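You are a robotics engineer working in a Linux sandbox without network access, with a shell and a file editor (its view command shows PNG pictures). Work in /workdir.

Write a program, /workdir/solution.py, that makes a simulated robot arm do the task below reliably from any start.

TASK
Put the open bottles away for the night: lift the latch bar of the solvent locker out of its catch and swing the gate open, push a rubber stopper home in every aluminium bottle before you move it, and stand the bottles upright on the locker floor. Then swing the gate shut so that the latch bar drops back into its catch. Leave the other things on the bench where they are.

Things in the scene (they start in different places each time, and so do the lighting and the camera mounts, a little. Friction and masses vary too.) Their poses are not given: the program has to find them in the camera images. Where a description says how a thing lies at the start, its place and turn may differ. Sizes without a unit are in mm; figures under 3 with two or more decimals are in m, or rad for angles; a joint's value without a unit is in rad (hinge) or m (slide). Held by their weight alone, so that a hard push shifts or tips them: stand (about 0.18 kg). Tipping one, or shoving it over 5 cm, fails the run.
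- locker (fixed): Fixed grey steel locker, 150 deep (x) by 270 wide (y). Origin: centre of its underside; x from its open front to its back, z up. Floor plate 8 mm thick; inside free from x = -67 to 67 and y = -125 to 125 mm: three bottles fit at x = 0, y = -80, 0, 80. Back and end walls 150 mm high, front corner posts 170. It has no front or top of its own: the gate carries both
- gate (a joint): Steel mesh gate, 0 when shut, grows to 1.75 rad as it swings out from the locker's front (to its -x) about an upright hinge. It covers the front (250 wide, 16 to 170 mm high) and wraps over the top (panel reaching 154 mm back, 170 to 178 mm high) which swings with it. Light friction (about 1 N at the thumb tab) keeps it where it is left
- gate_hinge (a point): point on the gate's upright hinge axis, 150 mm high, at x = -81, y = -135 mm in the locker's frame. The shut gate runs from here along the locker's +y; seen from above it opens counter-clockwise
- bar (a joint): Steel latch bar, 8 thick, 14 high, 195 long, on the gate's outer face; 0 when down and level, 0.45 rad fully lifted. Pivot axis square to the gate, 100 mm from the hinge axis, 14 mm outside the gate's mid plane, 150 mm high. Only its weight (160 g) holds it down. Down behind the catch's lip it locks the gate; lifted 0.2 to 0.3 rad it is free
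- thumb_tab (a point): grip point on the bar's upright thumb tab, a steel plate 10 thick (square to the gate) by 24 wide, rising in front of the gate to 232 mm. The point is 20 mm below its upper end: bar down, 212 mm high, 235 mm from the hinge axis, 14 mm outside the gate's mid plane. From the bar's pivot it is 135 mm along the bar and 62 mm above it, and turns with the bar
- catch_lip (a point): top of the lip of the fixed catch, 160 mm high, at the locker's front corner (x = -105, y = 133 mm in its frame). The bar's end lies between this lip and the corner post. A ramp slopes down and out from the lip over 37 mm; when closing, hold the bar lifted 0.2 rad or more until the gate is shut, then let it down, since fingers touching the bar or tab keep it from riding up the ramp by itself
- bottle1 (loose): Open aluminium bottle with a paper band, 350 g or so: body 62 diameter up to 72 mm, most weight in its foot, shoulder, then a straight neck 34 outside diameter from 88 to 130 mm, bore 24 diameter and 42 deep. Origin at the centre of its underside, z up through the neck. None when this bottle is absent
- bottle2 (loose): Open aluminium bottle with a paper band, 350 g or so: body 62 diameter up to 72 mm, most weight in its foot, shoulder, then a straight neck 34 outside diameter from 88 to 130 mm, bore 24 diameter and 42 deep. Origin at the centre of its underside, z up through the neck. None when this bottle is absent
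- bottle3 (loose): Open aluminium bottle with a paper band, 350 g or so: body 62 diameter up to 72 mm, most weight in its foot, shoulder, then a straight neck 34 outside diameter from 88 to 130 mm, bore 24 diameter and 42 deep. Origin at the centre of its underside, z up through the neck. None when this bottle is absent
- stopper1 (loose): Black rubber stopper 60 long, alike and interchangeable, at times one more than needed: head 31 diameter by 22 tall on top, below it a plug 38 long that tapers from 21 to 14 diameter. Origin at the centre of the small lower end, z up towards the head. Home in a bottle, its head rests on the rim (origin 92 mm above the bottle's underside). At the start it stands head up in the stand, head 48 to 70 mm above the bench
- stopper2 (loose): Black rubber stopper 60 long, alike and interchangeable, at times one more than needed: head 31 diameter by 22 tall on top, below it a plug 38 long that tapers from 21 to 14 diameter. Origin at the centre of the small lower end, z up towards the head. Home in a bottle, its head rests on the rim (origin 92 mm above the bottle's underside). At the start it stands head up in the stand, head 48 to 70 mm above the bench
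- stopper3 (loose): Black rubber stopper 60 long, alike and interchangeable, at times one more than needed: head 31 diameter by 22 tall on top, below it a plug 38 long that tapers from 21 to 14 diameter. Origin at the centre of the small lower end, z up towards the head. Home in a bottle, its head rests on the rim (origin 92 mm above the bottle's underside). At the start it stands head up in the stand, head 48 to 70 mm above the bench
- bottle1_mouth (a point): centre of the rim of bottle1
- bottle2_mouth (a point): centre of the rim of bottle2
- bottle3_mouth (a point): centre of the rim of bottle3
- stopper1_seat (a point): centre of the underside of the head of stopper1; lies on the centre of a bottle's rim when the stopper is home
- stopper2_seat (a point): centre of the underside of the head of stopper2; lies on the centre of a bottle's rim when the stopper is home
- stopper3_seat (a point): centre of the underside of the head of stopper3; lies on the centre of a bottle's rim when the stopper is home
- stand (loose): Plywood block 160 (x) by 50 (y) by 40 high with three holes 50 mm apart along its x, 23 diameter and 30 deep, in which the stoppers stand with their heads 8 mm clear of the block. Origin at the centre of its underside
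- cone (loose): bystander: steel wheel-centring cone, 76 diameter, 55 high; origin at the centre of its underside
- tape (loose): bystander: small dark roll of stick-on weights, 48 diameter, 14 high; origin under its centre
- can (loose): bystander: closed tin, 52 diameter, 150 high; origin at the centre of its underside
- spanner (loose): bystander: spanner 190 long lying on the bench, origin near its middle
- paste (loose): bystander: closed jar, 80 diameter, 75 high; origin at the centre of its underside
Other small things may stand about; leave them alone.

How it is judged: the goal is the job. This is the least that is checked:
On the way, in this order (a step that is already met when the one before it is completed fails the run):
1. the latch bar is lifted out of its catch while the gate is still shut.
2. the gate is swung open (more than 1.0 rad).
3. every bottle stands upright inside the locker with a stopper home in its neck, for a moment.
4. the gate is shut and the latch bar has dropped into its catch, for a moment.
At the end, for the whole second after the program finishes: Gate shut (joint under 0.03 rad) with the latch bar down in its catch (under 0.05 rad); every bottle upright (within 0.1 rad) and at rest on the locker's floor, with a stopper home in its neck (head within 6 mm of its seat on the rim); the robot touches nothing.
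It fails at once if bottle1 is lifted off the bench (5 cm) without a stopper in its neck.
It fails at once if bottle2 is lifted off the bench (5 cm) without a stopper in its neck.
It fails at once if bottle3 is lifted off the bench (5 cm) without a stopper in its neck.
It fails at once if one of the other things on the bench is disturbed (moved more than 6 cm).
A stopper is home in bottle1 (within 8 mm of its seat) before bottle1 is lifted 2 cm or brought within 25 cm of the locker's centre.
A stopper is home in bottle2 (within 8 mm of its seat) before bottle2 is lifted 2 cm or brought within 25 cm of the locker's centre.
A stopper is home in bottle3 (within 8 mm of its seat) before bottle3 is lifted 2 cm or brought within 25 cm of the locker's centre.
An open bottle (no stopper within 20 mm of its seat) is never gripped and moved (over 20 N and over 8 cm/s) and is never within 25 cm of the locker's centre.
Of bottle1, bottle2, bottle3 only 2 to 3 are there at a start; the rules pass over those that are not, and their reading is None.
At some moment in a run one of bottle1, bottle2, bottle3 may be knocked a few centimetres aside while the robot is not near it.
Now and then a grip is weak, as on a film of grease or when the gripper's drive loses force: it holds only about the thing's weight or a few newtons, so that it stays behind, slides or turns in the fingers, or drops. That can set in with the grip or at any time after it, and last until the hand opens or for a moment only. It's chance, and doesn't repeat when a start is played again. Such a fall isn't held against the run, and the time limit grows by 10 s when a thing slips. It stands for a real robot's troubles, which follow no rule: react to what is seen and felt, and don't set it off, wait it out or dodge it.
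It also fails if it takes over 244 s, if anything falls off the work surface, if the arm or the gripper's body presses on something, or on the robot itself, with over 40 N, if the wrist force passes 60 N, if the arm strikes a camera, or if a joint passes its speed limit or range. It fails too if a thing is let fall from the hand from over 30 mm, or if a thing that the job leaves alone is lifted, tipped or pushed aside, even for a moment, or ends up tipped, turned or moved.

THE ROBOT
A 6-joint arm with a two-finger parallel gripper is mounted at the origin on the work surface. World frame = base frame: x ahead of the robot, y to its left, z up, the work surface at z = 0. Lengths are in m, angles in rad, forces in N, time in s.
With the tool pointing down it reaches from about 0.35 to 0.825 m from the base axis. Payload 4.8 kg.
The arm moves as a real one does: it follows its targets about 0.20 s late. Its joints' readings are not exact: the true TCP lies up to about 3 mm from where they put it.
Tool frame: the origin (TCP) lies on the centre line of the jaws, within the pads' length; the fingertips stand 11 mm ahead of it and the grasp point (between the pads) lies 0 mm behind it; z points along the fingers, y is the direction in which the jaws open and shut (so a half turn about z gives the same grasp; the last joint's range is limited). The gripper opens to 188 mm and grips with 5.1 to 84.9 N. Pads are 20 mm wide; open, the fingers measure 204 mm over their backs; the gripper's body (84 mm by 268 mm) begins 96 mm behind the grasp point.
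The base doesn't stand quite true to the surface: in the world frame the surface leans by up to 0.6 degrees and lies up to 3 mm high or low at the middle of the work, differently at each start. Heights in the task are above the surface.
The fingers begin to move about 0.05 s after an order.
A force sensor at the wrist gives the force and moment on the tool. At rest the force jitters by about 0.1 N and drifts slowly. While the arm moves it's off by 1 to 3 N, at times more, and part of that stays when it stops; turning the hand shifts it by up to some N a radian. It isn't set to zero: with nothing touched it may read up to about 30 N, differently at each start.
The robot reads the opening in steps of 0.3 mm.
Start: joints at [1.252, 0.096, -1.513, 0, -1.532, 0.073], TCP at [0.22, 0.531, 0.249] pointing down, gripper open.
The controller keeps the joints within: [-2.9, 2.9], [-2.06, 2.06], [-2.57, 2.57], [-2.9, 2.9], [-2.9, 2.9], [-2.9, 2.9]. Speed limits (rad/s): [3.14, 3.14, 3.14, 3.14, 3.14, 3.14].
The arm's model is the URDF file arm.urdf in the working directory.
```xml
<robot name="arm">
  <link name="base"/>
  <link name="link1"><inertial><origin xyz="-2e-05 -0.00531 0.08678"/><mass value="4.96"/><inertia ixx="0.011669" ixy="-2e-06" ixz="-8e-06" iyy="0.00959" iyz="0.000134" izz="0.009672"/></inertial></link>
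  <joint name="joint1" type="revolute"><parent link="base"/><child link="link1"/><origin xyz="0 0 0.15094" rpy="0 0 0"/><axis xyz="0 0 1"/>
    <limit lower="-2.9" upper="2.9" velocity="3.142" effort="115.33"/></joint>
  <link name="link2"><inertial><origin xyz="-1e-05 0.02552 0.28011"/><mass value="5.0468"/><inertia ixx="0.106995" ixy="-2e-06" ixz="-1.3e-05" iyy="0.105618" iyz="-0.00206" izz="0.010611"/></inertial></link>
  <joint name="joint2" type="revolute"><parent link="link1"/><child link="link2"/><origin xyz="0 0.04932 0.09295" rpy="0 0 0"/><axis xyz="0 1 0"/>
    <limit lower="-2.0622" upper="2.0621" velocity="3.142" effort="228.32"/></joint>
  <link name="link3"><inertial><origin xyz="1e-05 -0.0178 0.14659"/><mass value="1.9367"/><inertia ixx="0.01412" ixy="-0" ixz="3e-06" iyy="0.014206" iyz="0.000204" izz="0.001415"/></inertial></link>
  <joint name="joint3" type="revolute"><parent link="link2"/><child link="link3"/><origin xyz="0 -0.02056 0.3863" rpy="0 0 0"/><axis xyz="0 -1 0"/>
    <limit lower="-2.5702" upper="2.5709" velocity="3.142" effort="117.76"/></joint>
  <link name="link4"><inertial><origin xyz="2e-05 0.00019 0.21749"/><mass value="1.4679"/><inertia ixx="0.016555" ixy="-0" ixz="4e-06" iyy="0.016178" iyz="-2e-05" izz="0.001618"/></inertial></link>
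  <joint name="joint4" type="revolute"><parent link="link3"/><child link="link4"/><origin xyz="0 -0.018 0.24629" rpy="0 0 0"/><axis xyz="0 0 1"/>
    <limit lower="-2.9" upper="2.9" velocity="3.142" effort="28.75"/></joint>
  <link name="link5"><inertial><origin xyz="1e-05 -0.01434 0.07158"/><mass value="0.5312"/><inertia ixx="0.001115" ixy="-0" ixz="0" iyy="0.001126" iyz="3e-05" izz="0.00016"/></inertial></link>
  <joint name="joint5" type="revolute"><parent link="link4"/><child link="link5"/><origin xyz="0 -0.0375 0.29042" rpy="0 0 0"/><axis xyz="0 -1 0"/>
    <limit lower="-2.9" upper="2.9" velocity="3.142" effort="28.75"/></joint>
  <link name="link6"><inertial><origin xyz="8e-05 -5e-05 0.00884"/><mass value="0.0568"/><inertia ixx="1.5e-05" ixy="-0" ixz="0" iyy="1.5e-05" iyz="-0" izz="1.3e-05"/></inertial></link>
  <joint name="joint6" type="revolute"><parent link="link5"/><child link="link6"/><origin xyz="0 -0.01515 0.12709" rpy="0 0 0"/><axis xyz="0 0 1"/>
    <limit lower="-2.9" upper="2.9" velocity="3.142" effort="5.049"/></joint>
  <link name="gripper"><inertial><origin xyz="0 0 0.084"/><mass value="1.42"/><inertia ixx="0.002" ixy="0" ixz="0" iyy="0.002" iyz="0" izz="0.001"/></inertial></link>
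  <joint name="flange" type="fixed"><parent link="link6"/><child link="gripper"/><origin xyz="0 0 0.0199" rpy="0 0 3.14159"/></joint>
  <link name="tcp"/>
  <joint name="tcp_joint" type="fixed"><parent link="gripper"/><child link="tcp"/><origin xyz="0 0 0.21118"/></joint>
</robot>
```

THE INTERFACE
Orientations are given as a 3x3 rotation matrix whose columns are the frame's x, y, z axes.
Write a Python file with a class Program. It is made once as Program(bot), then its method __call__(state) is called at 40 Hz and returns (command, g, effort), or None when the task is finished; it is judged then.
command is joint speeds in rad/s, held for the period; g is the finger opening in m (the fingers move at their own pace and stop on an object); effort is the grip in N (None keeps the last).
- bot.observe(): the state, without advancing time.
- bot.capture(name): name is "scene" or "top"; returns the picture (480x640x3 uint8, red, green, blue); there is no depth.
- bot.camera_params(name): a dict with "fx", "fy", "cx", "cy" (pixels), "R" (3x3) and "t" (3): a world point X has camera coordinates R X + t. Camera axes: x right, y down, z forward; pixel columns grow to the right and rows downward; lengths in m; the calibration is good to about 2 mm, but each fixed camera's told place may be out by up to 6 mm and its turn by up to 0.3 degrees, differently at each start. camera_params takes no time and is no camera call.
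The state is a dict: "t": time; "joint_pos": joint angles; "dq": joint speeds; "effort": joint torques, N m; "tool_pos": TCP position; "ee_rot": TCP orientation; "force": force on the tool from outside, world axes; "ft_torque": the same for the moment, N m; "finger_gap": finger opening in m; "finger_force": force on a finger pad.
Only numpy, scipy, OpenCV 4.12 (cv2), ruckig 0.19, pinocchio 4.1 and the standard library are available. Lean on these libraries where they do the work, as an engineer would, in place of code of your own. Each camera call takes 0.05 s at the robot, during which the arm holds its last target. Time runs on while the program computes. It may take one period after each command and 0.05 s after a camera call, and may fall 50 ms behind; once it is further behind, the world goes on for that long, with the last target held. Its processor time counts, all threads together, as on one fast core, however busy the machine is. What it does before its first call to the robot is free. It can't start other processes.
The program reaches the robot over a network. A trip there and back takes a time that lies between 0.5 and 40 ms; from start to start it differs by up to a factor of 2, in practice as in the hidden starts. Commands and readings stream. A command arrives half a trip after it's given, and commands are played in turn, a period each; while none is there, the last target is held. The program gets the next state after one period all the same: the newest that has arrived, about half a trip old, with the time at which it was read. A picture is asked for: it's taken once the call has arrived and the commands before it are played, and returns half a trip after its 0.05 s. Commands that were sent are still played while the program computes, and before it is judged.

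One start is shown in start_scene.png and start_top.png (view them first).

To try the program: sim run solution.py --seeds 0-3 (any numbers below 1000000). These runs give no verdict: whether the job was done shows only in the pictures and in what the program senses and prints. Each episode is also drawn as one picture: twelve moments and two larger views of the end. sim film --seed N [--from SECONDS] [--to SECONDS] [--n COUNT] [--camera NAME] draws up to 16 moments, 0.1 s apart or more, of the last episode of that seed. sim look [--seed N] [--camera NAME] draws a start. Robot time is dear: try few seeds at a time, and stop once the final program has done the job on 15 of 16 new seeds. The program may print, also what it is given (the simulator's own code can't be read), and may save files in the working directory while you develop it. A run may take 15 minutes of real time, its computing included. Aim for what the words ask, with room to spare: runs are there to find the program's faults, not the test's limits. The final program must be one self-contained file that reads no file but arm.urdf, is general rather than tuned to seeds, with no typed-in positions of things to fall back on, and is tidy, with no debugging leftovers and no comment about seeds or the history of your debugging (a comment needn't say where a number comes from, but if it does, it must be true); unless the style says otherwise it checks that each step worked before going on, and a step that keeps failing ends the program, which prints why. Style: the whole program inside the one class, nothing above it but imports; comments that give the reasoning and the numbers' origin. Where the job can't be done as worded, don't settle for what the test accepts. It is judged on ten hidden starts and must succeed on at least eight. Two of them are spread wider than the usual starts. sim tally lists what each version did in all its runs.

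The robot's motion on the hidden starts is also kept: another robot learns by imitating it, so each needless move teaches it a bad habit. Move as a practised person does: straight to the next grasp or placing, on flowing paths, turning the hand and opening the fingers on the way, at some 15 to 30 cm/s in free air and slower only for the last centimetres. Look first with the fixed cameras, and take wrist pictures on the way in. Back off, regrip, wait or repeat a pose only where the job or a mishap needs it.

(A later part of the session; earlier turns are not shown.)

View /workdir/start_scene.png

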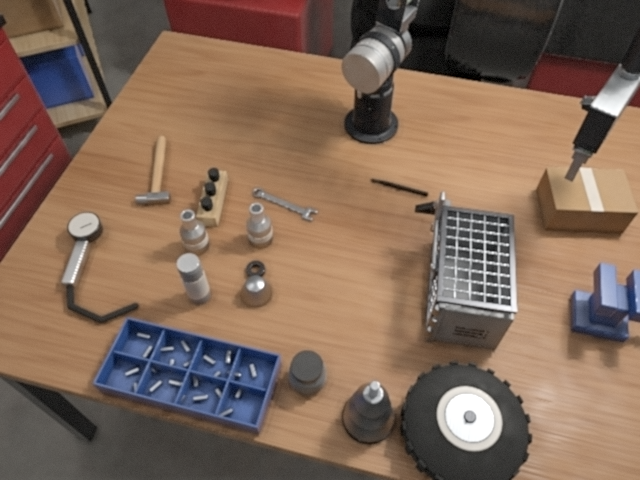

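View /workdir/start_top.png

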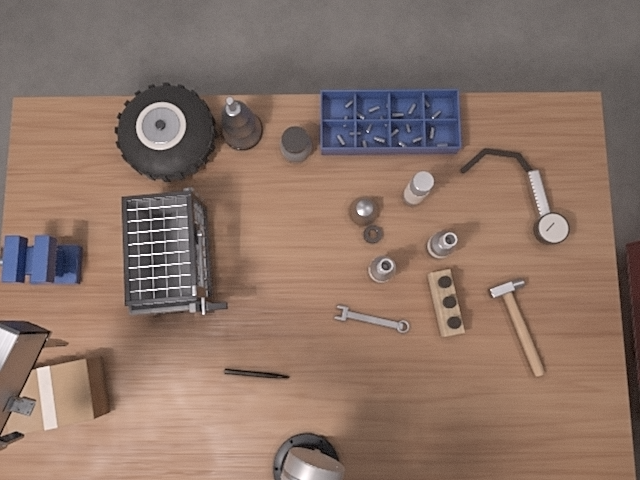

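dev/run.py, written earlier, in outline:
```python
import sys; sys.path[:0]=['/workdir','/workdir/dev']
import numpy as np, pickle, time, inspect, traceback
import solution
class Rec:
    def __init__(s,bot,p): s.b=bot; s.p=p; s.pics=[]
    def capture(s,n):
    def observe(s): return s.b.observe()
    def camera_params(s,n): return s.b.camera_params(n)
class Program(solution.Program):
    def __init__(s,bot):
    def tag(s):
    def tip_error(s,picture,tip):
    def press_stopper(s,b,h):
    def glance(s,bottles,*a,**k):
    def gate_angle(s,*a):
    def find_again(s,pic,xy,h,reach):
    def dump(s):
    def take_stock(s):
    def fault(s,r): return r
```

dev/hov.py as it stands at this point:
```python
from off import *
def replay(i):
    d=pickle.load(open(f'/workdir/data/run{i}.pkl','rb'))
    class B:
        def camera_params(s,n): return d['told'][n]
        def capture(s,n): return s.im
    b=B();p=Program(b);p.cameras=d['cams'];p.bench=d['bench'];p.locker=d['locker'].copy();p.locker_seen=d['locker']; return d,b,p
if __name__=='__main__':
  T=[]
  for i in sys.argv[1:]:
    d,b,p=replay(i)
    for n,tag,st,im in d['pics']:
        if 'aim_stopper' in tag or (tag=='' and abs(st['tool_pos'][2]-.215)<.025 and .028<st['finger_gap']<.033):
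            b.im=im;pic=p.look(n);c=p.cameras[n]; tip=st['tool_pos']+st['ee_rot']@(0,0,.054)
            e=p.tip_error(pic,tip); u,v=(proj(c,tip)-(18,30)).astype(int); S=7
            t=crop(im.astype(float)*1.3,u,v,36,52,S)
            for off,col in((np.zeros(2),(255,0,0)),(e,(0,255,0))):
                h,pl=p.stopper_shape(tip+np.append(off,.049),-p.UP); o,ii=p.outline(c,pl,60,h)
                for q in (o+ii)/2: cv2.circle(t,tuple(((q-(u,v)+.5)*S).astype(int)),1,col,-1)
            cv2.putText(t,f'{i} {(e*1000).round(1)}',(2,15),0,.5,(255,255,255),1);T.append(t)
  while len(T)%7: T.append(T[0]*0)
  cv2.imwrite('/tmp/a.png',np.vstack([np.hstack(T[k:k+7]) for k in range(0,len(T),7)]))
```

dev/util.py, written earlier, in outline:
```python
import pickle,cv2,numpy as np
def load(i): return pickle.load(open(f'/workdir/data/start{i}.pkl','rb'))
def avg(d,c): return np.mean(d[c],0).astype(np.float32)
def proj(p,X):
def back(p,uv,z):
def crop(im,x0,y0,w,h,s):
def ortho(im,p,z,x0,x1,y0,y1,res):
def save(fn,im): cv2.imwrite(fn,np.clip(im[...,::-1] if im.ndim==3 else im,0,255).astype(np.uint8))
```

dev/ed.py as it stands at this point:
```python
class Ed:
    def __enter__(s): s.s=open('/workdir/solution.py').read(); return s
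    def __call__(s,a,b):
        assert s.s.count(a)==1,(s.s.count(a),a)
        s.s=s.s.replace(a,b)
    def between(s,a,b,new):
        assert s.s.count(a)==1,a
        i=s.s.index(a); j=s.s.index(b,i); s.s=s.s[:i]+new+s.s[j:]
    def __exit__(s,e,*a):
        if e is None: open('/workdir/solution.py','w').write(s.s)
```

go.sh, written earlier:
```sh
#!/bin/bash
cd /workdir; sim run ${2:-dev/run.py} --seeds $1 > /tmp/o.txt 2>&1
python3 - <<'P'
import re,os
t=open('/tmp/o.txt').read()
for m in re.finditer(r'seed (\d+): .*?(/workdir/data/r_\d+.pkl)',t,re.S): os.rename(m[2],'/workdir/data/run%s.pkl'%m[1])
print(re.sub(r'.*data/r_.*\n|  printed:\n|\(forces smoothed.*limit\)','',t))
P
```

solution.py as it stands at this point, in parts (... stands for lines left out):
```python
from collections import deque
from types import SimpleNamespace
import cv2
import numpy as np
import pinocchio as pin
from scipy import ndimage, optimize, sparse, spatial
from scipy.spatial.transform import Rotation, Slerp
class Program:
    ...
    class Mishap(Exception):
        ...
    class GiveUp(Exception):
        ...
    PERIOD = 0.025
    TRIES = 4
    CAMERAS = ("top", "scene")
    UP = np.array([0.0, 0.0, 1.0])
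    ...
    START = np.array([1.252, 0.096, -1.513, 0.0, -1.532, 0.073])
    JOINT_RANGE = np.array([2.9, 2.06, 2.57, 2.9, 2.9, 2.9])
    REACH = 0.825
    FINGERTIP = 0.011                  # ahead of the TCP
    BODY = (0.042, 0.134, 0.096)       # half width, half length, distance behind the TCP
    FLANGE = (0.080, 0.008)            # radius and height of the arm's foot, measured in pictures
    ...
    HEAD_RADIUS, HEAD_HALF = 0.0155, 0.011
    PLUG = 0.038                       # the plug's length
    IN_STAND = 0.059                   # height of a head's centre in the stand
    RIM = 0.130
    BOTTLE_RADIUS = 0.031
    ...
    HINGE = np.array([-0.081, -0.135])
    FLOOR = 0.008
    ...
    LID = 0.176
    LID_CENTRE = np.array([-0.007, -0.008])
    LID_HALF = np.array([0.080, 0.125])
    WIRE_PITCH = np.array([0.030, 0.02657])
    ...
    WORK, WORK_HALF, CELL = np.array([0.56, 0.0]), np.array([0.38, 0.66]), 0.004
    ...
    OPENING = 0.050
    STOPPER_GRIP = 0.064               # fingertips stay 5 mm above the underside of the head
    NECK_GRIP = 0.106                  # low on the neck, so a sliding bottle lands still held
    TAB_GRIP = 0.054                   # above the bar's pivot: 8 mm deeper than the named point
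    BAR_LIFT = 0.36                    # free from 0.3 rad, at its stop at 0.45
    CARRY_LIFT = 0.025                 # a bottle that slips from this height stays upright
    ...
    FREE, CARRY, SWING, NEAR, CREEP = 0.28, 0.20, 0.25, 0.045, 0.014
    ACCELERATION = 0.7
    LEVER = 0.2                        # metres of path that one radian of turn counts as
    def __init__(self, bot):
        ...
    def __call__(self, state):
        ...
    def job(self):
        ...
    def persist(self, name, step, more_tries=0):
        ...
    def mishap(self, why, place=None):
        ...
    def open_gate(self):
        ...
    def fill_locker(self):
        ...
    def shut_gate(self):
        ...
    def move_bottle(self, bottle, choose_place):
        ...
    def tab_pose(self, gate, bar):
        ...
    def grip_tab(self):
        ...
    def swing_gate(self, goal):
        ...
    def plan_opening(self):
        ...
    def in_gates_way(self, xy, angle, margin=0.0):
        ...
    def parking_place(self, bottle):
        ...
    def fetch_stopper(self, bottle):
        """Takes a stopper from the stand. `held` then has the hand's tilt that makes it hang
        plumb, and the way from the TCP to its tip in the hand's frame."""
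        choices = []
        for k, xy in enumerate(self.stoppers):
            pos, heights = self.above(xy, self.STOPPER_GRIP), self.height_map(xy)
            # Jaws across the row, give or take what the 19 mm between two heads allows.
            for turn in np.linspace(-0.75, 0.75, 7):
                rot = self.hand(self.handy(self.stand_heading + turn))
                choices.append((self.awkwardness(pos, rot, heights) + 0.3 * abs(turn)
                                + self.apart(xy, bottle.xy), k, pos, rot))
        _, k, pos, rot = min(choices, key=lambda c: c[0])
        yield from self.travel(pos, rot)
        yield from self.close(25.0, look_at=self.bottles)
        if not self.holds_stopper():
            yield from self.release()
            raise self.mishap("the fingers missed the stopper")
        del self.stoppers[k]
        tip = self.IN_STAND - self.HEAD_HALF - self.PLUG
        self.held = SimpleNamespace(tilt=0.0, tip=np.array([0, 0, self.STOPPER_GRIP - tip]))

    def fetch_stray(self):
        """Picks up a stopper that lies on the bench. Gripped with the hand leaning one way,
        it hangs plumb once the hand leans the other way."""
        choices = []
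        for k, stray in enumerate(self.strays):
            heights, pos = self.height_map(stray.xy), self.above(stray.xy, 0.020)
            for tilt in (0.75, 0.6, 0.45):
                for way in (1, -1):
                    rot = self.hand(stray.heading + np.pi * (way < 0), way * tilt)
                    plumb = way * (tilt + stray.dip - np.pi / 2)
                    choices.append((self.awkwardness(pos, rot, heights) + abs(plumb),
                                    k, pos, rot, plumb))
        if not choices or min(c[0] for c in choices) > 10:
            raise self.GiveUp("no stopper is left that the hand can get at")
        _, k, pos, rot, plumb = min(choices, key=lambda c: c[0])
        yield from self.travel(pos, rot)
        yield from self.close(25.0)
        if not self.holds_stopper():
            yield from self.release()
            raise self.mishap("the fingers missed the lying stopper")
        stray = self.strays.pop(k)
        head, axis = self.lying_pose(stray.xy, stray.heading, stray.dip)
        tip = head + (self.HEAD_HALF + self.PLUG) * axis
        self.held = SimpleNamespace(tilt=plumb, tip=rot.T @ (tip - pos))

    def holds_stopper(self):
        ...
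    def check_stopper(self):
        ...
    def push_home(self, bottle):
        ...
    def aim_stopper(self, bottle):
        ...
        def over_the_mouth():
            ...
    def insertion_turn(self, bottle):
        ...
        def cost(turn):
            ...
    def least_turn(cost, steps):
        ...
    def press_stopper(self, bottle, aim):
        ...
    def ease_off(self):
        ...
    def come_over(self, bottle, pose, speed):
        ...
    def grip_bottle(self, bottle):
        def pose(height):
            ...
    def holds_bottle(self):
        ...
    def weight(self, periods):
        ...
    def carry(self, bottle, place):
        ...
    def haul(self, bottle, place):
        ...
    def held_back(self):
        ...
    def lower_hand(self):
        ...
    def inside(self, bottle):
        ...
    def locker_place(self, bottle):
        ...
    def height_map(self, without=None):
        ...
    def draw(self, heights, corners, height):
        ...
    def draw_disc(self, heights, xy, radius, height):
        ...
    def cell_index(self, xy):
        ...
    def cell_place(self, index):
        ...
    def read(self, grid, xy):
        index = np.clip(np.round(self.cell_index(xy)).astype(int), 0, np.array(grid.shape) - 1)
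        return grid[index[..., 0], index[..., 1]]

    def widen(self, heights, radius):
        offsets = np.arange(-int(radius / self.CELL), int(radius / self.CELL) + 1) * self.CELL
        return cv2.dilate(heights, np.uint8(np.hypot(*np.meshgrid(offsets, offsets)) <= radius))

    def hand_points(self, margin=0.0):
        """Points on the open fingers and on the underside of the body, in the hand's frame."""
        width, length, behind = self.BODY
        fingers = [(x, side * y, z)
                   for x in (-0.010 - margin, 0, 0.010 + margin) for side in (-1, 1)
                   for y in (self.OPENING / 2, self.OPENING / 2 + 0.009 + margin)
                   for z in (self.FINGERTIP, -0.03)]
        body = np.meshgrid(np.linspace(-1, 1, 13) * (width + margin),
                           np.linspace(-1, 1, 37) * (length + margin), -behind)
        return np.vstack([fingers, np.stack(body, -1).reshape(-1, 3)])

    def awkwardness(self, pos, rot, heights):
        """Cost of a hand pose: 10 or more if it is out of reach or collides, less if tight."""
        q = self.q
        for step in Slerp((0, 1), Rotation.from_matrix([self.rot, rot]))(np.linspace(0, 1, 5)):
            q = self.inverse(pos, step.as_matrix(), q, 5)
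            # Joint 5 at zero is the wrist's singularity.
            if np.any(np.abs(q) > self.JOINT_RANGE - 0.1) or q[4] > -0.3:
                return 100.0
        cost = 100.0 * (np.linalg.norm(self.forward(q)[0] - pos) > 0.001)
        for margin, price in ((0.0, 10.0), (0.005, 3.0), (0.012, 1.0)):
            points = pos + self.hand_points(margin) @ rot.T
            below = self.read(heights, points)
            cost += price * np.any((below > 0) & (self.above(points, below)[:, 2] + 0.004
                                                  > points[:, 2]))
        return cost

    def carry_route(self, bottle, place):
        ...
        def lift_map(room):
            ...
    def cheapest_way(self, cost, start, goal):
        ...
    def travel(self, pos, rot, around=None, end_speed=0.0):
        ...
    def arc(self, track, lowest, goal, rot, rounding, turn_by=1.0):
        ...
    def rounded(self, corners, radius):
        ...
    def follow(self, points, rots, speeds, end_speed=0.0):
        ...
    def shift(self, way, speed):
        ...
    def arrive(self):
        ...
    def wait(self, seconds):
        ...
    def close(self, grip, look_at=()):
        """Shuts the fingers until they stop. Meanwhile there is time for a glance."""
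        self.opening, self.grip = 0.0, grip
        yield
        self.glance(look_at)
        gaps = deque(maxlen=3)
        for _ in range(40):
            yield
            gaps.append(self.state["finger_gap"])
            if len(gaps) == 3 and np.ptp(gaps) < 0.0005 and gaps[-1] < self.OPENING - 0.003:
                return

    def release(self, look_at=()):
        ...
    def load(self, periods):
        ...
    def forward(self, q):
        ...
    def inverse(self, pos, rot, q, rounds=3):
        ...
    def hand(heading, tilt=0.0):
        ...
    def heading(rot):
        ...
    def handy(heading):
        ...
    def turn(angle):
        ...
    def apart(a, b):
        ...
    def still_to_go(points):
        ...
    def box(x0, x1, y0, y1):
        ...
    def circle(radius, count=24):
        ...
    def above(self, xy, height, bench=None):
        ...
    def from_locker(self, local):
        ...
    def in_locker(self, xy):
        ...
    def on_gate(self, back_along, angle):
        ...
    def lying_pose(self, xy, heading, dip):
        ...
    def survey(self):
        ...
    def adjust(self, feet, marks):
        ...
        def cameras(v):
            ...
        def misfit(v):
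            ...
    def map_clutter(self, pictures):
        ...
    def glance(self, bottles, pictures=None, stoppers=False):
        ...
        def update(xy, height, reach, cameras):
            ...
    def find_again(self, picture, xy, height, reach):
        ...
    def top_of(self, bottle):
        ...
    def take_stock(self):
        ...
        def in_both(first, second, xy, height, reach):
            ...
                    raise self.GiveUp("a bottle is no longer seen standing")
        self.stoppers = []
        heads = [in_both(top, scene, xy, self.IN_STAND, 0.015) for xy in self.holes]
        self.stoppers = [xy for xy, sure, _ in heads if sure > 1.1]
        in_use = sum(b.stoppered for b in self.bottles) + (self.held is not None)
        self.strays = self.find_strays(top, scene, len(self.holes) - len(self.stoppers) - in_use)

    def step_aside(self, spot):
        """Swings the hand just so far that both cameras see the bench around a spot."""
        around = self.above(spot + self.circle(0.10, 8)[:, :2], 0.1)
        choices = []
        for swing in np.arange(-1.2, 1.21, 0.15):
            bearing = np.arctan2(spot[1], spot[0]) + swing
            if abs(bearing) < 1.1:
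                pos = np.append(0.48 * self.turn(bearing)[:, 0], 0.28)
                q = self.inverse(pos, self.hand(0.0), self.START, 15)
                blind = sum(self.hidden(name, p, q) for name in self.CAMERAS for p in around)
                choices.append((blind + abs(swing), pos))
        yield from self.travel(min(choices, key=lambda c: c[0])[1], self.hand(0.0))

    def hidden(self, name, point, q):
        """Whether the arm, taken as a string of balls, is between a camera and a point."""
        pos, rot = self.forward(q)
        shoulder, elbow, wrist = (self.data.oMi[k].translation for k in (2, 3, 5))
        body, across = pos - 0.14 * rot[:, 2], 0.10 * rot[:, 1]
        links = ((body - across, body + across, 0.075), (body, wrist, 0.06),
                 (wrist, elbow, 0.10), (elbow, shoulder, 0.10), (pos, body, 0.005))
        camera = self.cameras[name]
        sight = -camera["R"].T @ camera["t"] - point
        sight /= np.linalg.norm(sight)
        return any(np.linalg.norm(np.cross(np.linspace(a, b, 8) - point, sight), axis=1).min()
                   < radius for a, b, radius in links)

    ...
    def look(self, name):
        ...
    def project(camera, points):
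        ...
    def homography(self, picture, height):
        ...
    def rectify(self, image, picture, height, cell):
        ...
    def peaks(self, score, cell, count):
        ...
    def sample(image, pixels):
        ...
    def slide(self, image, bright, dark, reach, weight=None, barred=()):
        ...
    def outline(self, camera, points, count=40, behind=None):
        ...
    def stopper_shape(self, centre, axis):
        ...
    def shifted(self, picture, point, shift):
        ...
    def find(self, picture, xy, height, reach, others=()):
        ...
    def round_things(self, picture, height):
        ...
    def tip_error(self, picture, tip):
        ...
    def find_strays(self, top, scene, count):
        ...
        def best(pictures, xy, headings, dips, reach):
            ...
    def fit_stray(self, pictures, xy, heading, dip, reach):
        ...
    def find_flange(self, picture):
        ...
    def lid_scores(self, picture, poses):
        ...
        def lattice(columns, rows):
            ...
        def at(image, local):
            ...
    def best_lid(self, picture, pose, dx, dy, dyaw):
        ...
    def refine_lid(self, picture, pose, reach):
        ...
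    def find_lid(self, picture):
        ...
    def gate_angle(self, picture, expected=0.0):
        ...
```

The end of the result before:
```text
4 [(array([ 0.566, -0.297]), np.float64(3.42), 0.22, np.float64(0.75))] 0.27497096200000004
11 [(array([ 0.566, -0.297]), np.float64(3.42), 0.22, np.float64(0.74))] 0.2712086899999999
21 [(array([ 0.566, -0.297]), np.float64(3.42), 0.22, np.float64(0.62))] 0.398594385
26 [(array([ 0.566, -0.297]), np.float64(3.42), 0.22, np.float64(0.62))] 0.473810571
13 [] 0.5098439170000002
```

```bash
cd /workdir/dev; cat > stray.py <<'E'
import sys; sys.path[:0]=['/workdir','/workdir/dev']
import run,numpy as np
class Program(run.Program):
    drop=None
    def fault(s,r):
        if s.drop and s.drop<s.state['t']<s.drop+.3 and r[1]==0: return r[0],.036,r[2]
        return r
    def job(s):
        s.survey()
        for k,b in enumerate(s.bottles):
            yield from s.fetch_stopper(b); s.drop=s.state['t']+.85+.1*k
            try: yield from s.push_home(b); continue
            except s.Mishap as e: print(e)
            for _ in range(3):
                try:
                    yield from s.take_stock()
                    if b.stoppered: break
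                    if s.held is None: yield from s.fetch_stray()
                    print('  %.1f held'%s.state['t'],s.held,s.state['finger_gap'],s.q)
                    yield from s.push_home(b); print('  HOME',s.q); yield from s.grip_bottle(b); print('  gripped',s.state['finger_gap']); yield from s.release(); break
                except s.Mishap as e: print(e)
                except s.GiveUp as e:
                    print('GIVEUP',e)
                    if s.held is not None: return
                    break
E
./go.sh 4-5 dev/stray.py
```

```text
seed 4: ran (21.11 s, 0.78 s of it while the program computed)
  peaks : {'wrist_N': 5.67, 'joint_speed': 0.24}
    the stopper slipped out of the fingers
      gate seen 0.000 reckoned 0.000
      stock [(array([ 0.3983, -0.3254]), False), (array([ 0.6568, -0.1689]), False), (array([ 0.4435, -0.0148]), False)] 2 [namespace(xy=array([ 0.4496, -0.3158]), heading=np.float64(4.51), dip=0.22, score=np.float64(0.7167426109313965))]
    GIVEUP no stopper is left that the hand can get at
    the stopper slipped out of the fingers
      gate seen 0.000 reckoned 0.000
      stock [(array([ 0.3976, -0.3257]), False), (array([ 0.6568, -0.1686]), False), (array([ 0.4434, -0.0149]), False)] 1 []
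    GIVEUP no stopper is left that the hand can get at
    the stopper slipped out of the fingers
      gate seen 0.000 reckoned 0.000
      stock [(array([ 0.3983, -0.3255]), False), (array([ 0.6566, -0.1686]), False), (array([ 0.4434, -0.0147]), False)] 0 [namespace(xy=array([ 0.6746, -0.2393]), heading=np.float64(3.8899999999999997), dip=0.22, score=np.float64(0.727575546503067)), namespace(xy=array([ 0.4495, -0.3158]), heading=np.float64(4.51), dip=0.22, score=np.float64(0.7298434376716614)), namespace(xy=array([ 0.4071, -0.1956]), heading=np.float64(5.37), dip=0.22, score=np.float64(0.772945237159729))]
    GIVEUP no stopper is left that the hand can get at
    Done: 3 bottles are stoppered and locked away.
      locker felt [0. 0. 0.] in [array([-646.,   58.]), array([-464., -183.]), array([-332.,   44.])]
seed 5: ran (15.4 s, 0.7 s of it while the program computed)
  peaks : {'wrist_N': 5.08, 'joint_speed': 0.24}
    the stopper slipped out of the fingers
      gate seen 0.000 reckoned 0.000
      stock [(array([ 0.5628, -0.2588]), False), (array([ 0.6579, -0.205 ]), False)] 2 []
    GIVEUP no stopper is left that the hand can get at
    the stopper slipped out of the fingers
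      gate seen 0.000 reckoned 0.000
      stock [(array([ 0.5629, -0.2588]), False), (array([ 0.6579, -0.2049]), False)] 1 [namespace(xy=array([ 0.4073, -0.2181]), heading=np.float64(2.1799999999999997), dip=0.22, score=np.float64(0.6507715225219727))]
    GIVEUP no stopper is left that the hand can get at
    Done: 2 bottles are stoppered and locked away.
      locker felt [0. 0. 0.] in [array([-615.,  -72.]), array([-556., -164.])]
seed 4 drawn, picture: /workdir/pics/film_31_4.png
seed 5 drawn, picture: /workdir/pics/film_31_5.png
2 run
```

```bash
cd /workdir/dev; cat > st2.py <<'E'
from hov import *
from types import SimpleNamespace as N
p=start(4); p.q=p.inverse(np.array([.3,-.37,.28]),p.hand(0),p.START,20); p.pos,p.rot=p.forward(p.q); p.stoppers=[]
print(p.hand(0,.5)[:,2])
for xy,h in(((.6746,-.2393),3.89),((.4495,-.3158),4.51),((.4071,-.1956),5.37)):
    H=p.height_map(); pos=p.above(xy,.02)
    print([[p.awkwardness(pos,p.hand(h+np.pi*(w<0),w*t),H) for w in(1,-1)] for t in(.75,.6,.45,.3,0)],[[p.awkwardness(pos,p.hand(h+np.pi*(w<0),w*t),H*0) for w in(1,-1)] for t in(.75,.45)])
E
python3 st2.py; python3 - <<'E'
from util import *
T=[]
for i,j in((4,1),(4,2),(5,0),(5,1)):
    d=pickle.load(open(f'/workdir/data/run{i}.pkl','rb')); P=[x for x in d['pics'] if 'take_stock' in x[1] and x[0]=='top']
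    T.append(crop(P[j][3],240,130,400,300,2.2))
cv2.imwrite('/tmp/b.png',np.vstack([np.hstack(T[:2]),np.hstack(T[2:])]))
E
```

View /tmp/b.png

```text
[ 0.47942554 -0.         -0.87758256]
[[np.float64(14.0), np.float64(14.0)], [np.float64(14.0), np.float64(14.0)], [np.float64(14.0), np.float64(14.0)], [np.float64(14.0), np.float64(14.0)], [np.float64(14.0), np.float64(14.0)]] [[np.float64(0.0), np.float64(0.0)], [np.float64(0.0), np.float64(0.0)]]
[[np.float64(14.0), np.float64(14.0)], [np.float64(14.0), np.float64(14.0)], [np.float64(14.0), np.float64(14.0)], [np.float64(14.0), np.float64(14.0)], [np.float64(14.0), np.float64(14.0)]] [[np.float64(0.0), np.float64(0.0)], [np.float64(0.0), np.float64(0.0)]]
[[100.0, 100.0], [100.0, 100.0], [100.0, 100.0], [np.float64(4.0), np.float64(4.0)], [np.float64(4.0), np.float64(4.0)]] [[100.0, 100.0], [100.0, 100.0]]
```

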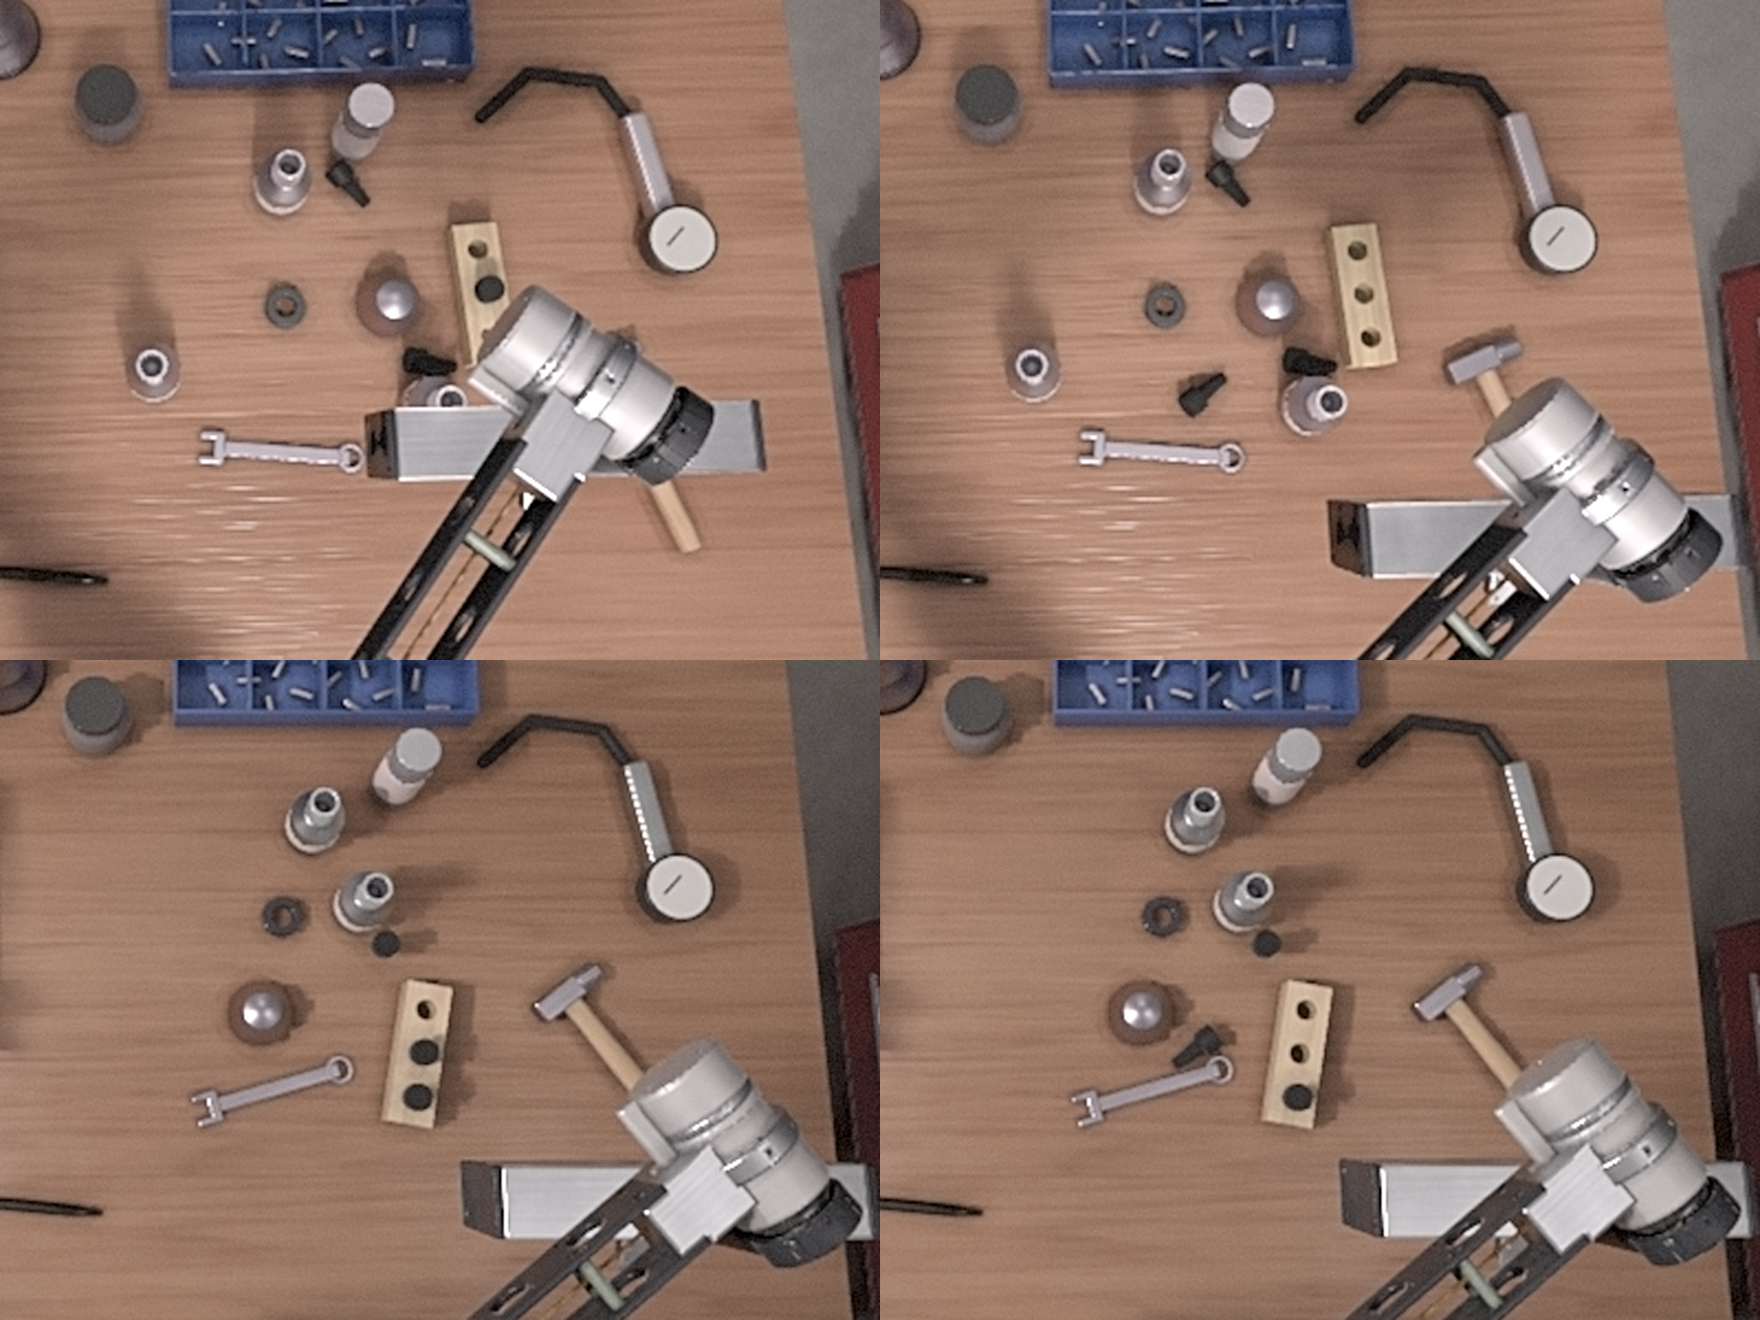

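```bash
cd /workdir/dev; python3 - <<'E'
from ed import Ed
with Ed() as rep:
    rep('''        choices = []
        for k, stray in enumerate(self.strays):''','''        self.opening = 0.042                                # it may lie close to something
        choices = []
        for k, stray in enumerate(self.strays):''')
    rep("for tilt in (0.75, 0.6, 0.45):","for tilt in (0.6, 0.45, 0.3, 0.15, 0.0):")
    rep("min(c[0] for c in choices) > 10:","min(c[0] for c in choices) > 10:")
    rep.between("    def hand_points","    def awkwardness",'''    def hand_points(self, margin=0.0):
        """Points on the open fingers, the gripper's body and the wrist, in the hand's frame."""
        width, length, behind = self.BODY
        inner = (self.opening or self.OPENING) / 2
        across = np.linspace(-1, 1, 37) * (length + margin)
        grids = (((-0.010 - margin, 0, 0.010 + margin),
                  np.outer((-1, 1), (inner, inner + 0.009 + margin)), (self.FINGERTIP, -0.03)),
                 (np.linspace(-1, 1, 13) * (width + margin), across, -behind),
                 # The body's sides and the wrist, as seen in pictures, count for a leaning hand.
                 ((-width - margin, width + margin), across[::3], (-0.125, -0.155, -0.185)),
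                 ((-0.06, 0.06), (-0.06, 0, 0.06), (-0.24, -0.30, -0.36, -0.42)))
        return np.vstack([np.stack(np.meshgrid(*grid), -1).reshape(-1, 3) for grid in grids])

''')
    rep('''        self.opening, self.grip = 0.0, grip
''','''        was_open, self.opening, self.grip = self.opening, 0.0, grip
''')
    rep("gaps[-1] < self.OPENING - 0.003","gaps[-1] < was_open - 0.002")
    rep.between("    def step_aside","    def hidden",'''    def step_aside(self, spot):
        """Swings the hand just so far that both cameras see the bench around a spot, the
        stand and the open bottles."""
        places = np.vstack([spot + self.circle(0.10, 8)[:, :2], *self.holes,
                            *(b.xy for b in self.bottles if not b.stoppered)])
        choices = []
        for bearing in np.arange(-1.2, 1.21, 0.15):
            pos = np.append(0.48 * self.turn(bearing)[:, 0], 0.28)
            q = self.inverse(pos, self.hand(0.0), self.START, 15)
            blind = sum(self.hidden(name, point, q)
                        for name in self.CAMERAS for point in self.above(places, 0.06))
            choices.append((blind + self.apart(pos, self.pos), pos))
        pos = min(choices, key=lambda c: c[0])[1]
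        if self.apart(pos, self.pos) > 0.001:
            yield from self.travel(pos, self.hand(0.0))

''')
E
sed -i 's/s.state\[.t.\]+.85+.1\*k/s.state["t"]+1.0+.1*k/; s/for k,b in enumerate(s.bottles):/for k,b in enumerate(sorted(s.bottles,key=lambda b:-s.apart(b.xy,s.holes[0]))):/' stray.py; ./go.sh 11-12 dev/stray.py
```

```text
seed 11: ran (15.79 s, 0.86 s of it while the program computed)
  peaks : {'wrist_N': 4.65, 'joint_speed': 0.21}
    the stopper slipped out of the fingers
      gate seen 0.000 reckoned 0.000
      stock [(array([ 0.5115, -0.2636]), False), (array([ 0.5151, -0.0726]), False)] 1 [namespace(xy=array([ 0.6219, -0.1978]), heading=np.float64(4.47), dip=0.22, score=np.float64(0.8256653547286987))]
    GIVEUP no stopper is left that the hand can get at
    the stopper slipped out of the fingers
      gate seen 0.000 reckoned 0.000
      stock [(array([ 0.5115, -0.2636]), False), (array([ 0.5152, -0.0728]), False)] 1 [namespace(xy=array([ 0.6221, -0.1976]), heading=np.float64(4.47), dip=0.22, score=np.float64(0.8292450666427612)), namespace(xy=array([ 0.5297, -0.2043]), heading=np.float64(1.67), dip=0, score=np.float64(0.4599202573299408))]
    GIVEUP no stopper is left that the hand can get at
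    Done: 2 bottles are stoppered and locked away.
      locker felt [0. 0. 0.] in [array([-651., -135.]), array([-461., -117.])]
seed 12: ran (33.43 s, 1.06 s of it while the program computed)
  peaks : {'wrist_N': 7.78, 'joint_speed': 0.44}
    the stopper slipped out of the fingers
      gate seen 0.000 reckoned 0.000
      stock [(array([ 0.3516, -0.2719]), False), (array([ 0.5578, -0.1737]), False), (array([ 0.5468, -0.0009]), False)] 2 [namespace(xy=array([ 0.637 , -0.1746]), heading=np.float64(3.5), dip=0.22, score=np.float64(0.5435747981071473))]
    GIVEUP no stopper is left that the hand can get at
      11.9 moved [ 0.  26.3  0. ]
    the stopper slipped out of the fingers
      gate seen 0.000 reckoned 0.000
      stock [(array([ 0.3514, -0.2719]), False), (array([ 0.6075, -0.1666]), False), (array([ 0.5468, -0.0009]), False)] 1 [namespace(xy=array([ 0.6827, -0.2022]), heading=np.float64(3.8499999999999996), dip=0.22, score=np.float64(0.7626105308532715)), namespace(xy=array([ 0.4401, -0.2871]), heading=np.float64(2.88), dip=0.22, score=np.float64(0.6342970669269562))]
      17.9 held namespace(tilt=0.9007963267948965, tip=array([-0.0373, -0.    ,  0.0327])) 0.030616 [-0.4443  0.52   -1.5142 -0.0791 -1.551  -0.1633]
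      20.7 tip err [-2.3 -1.1]
      23.1 depth 36.8 
      HOME [-1.2839 -0.3373 -2.2968  0.9442 -1.3147 -1.8674]
      gripped 0.034056
    the stopper slipped out of the fingers
      gate seen 0.000 reckoned 0.000
      stock [(array([ 0.3517, -0.2718]), True), (array([ 0.6075, -0.1666]), False), (array([ 0.5468, -0.0009]), False)] 0 [namespace(xy=array([ 0.4926, -0.074 ]), heading=np.float64(1.0499999999999998), dip=0, score=np.float64(0.6330552995204926))]
    GIVEUP no stopper is left that the hand can get at
    Done: 3 bottles are stoppered and locked away.
      locker felt [0. 0. 0.] in [array([-716.,   37.]), array([-591., -210.]), array([-430., -136.])]
seed 11 drawn, picture: /workdir/pics/film_33_11.png
seed 12 drawn, picture: /workdir/pics/film_33_12.png
2 run
```

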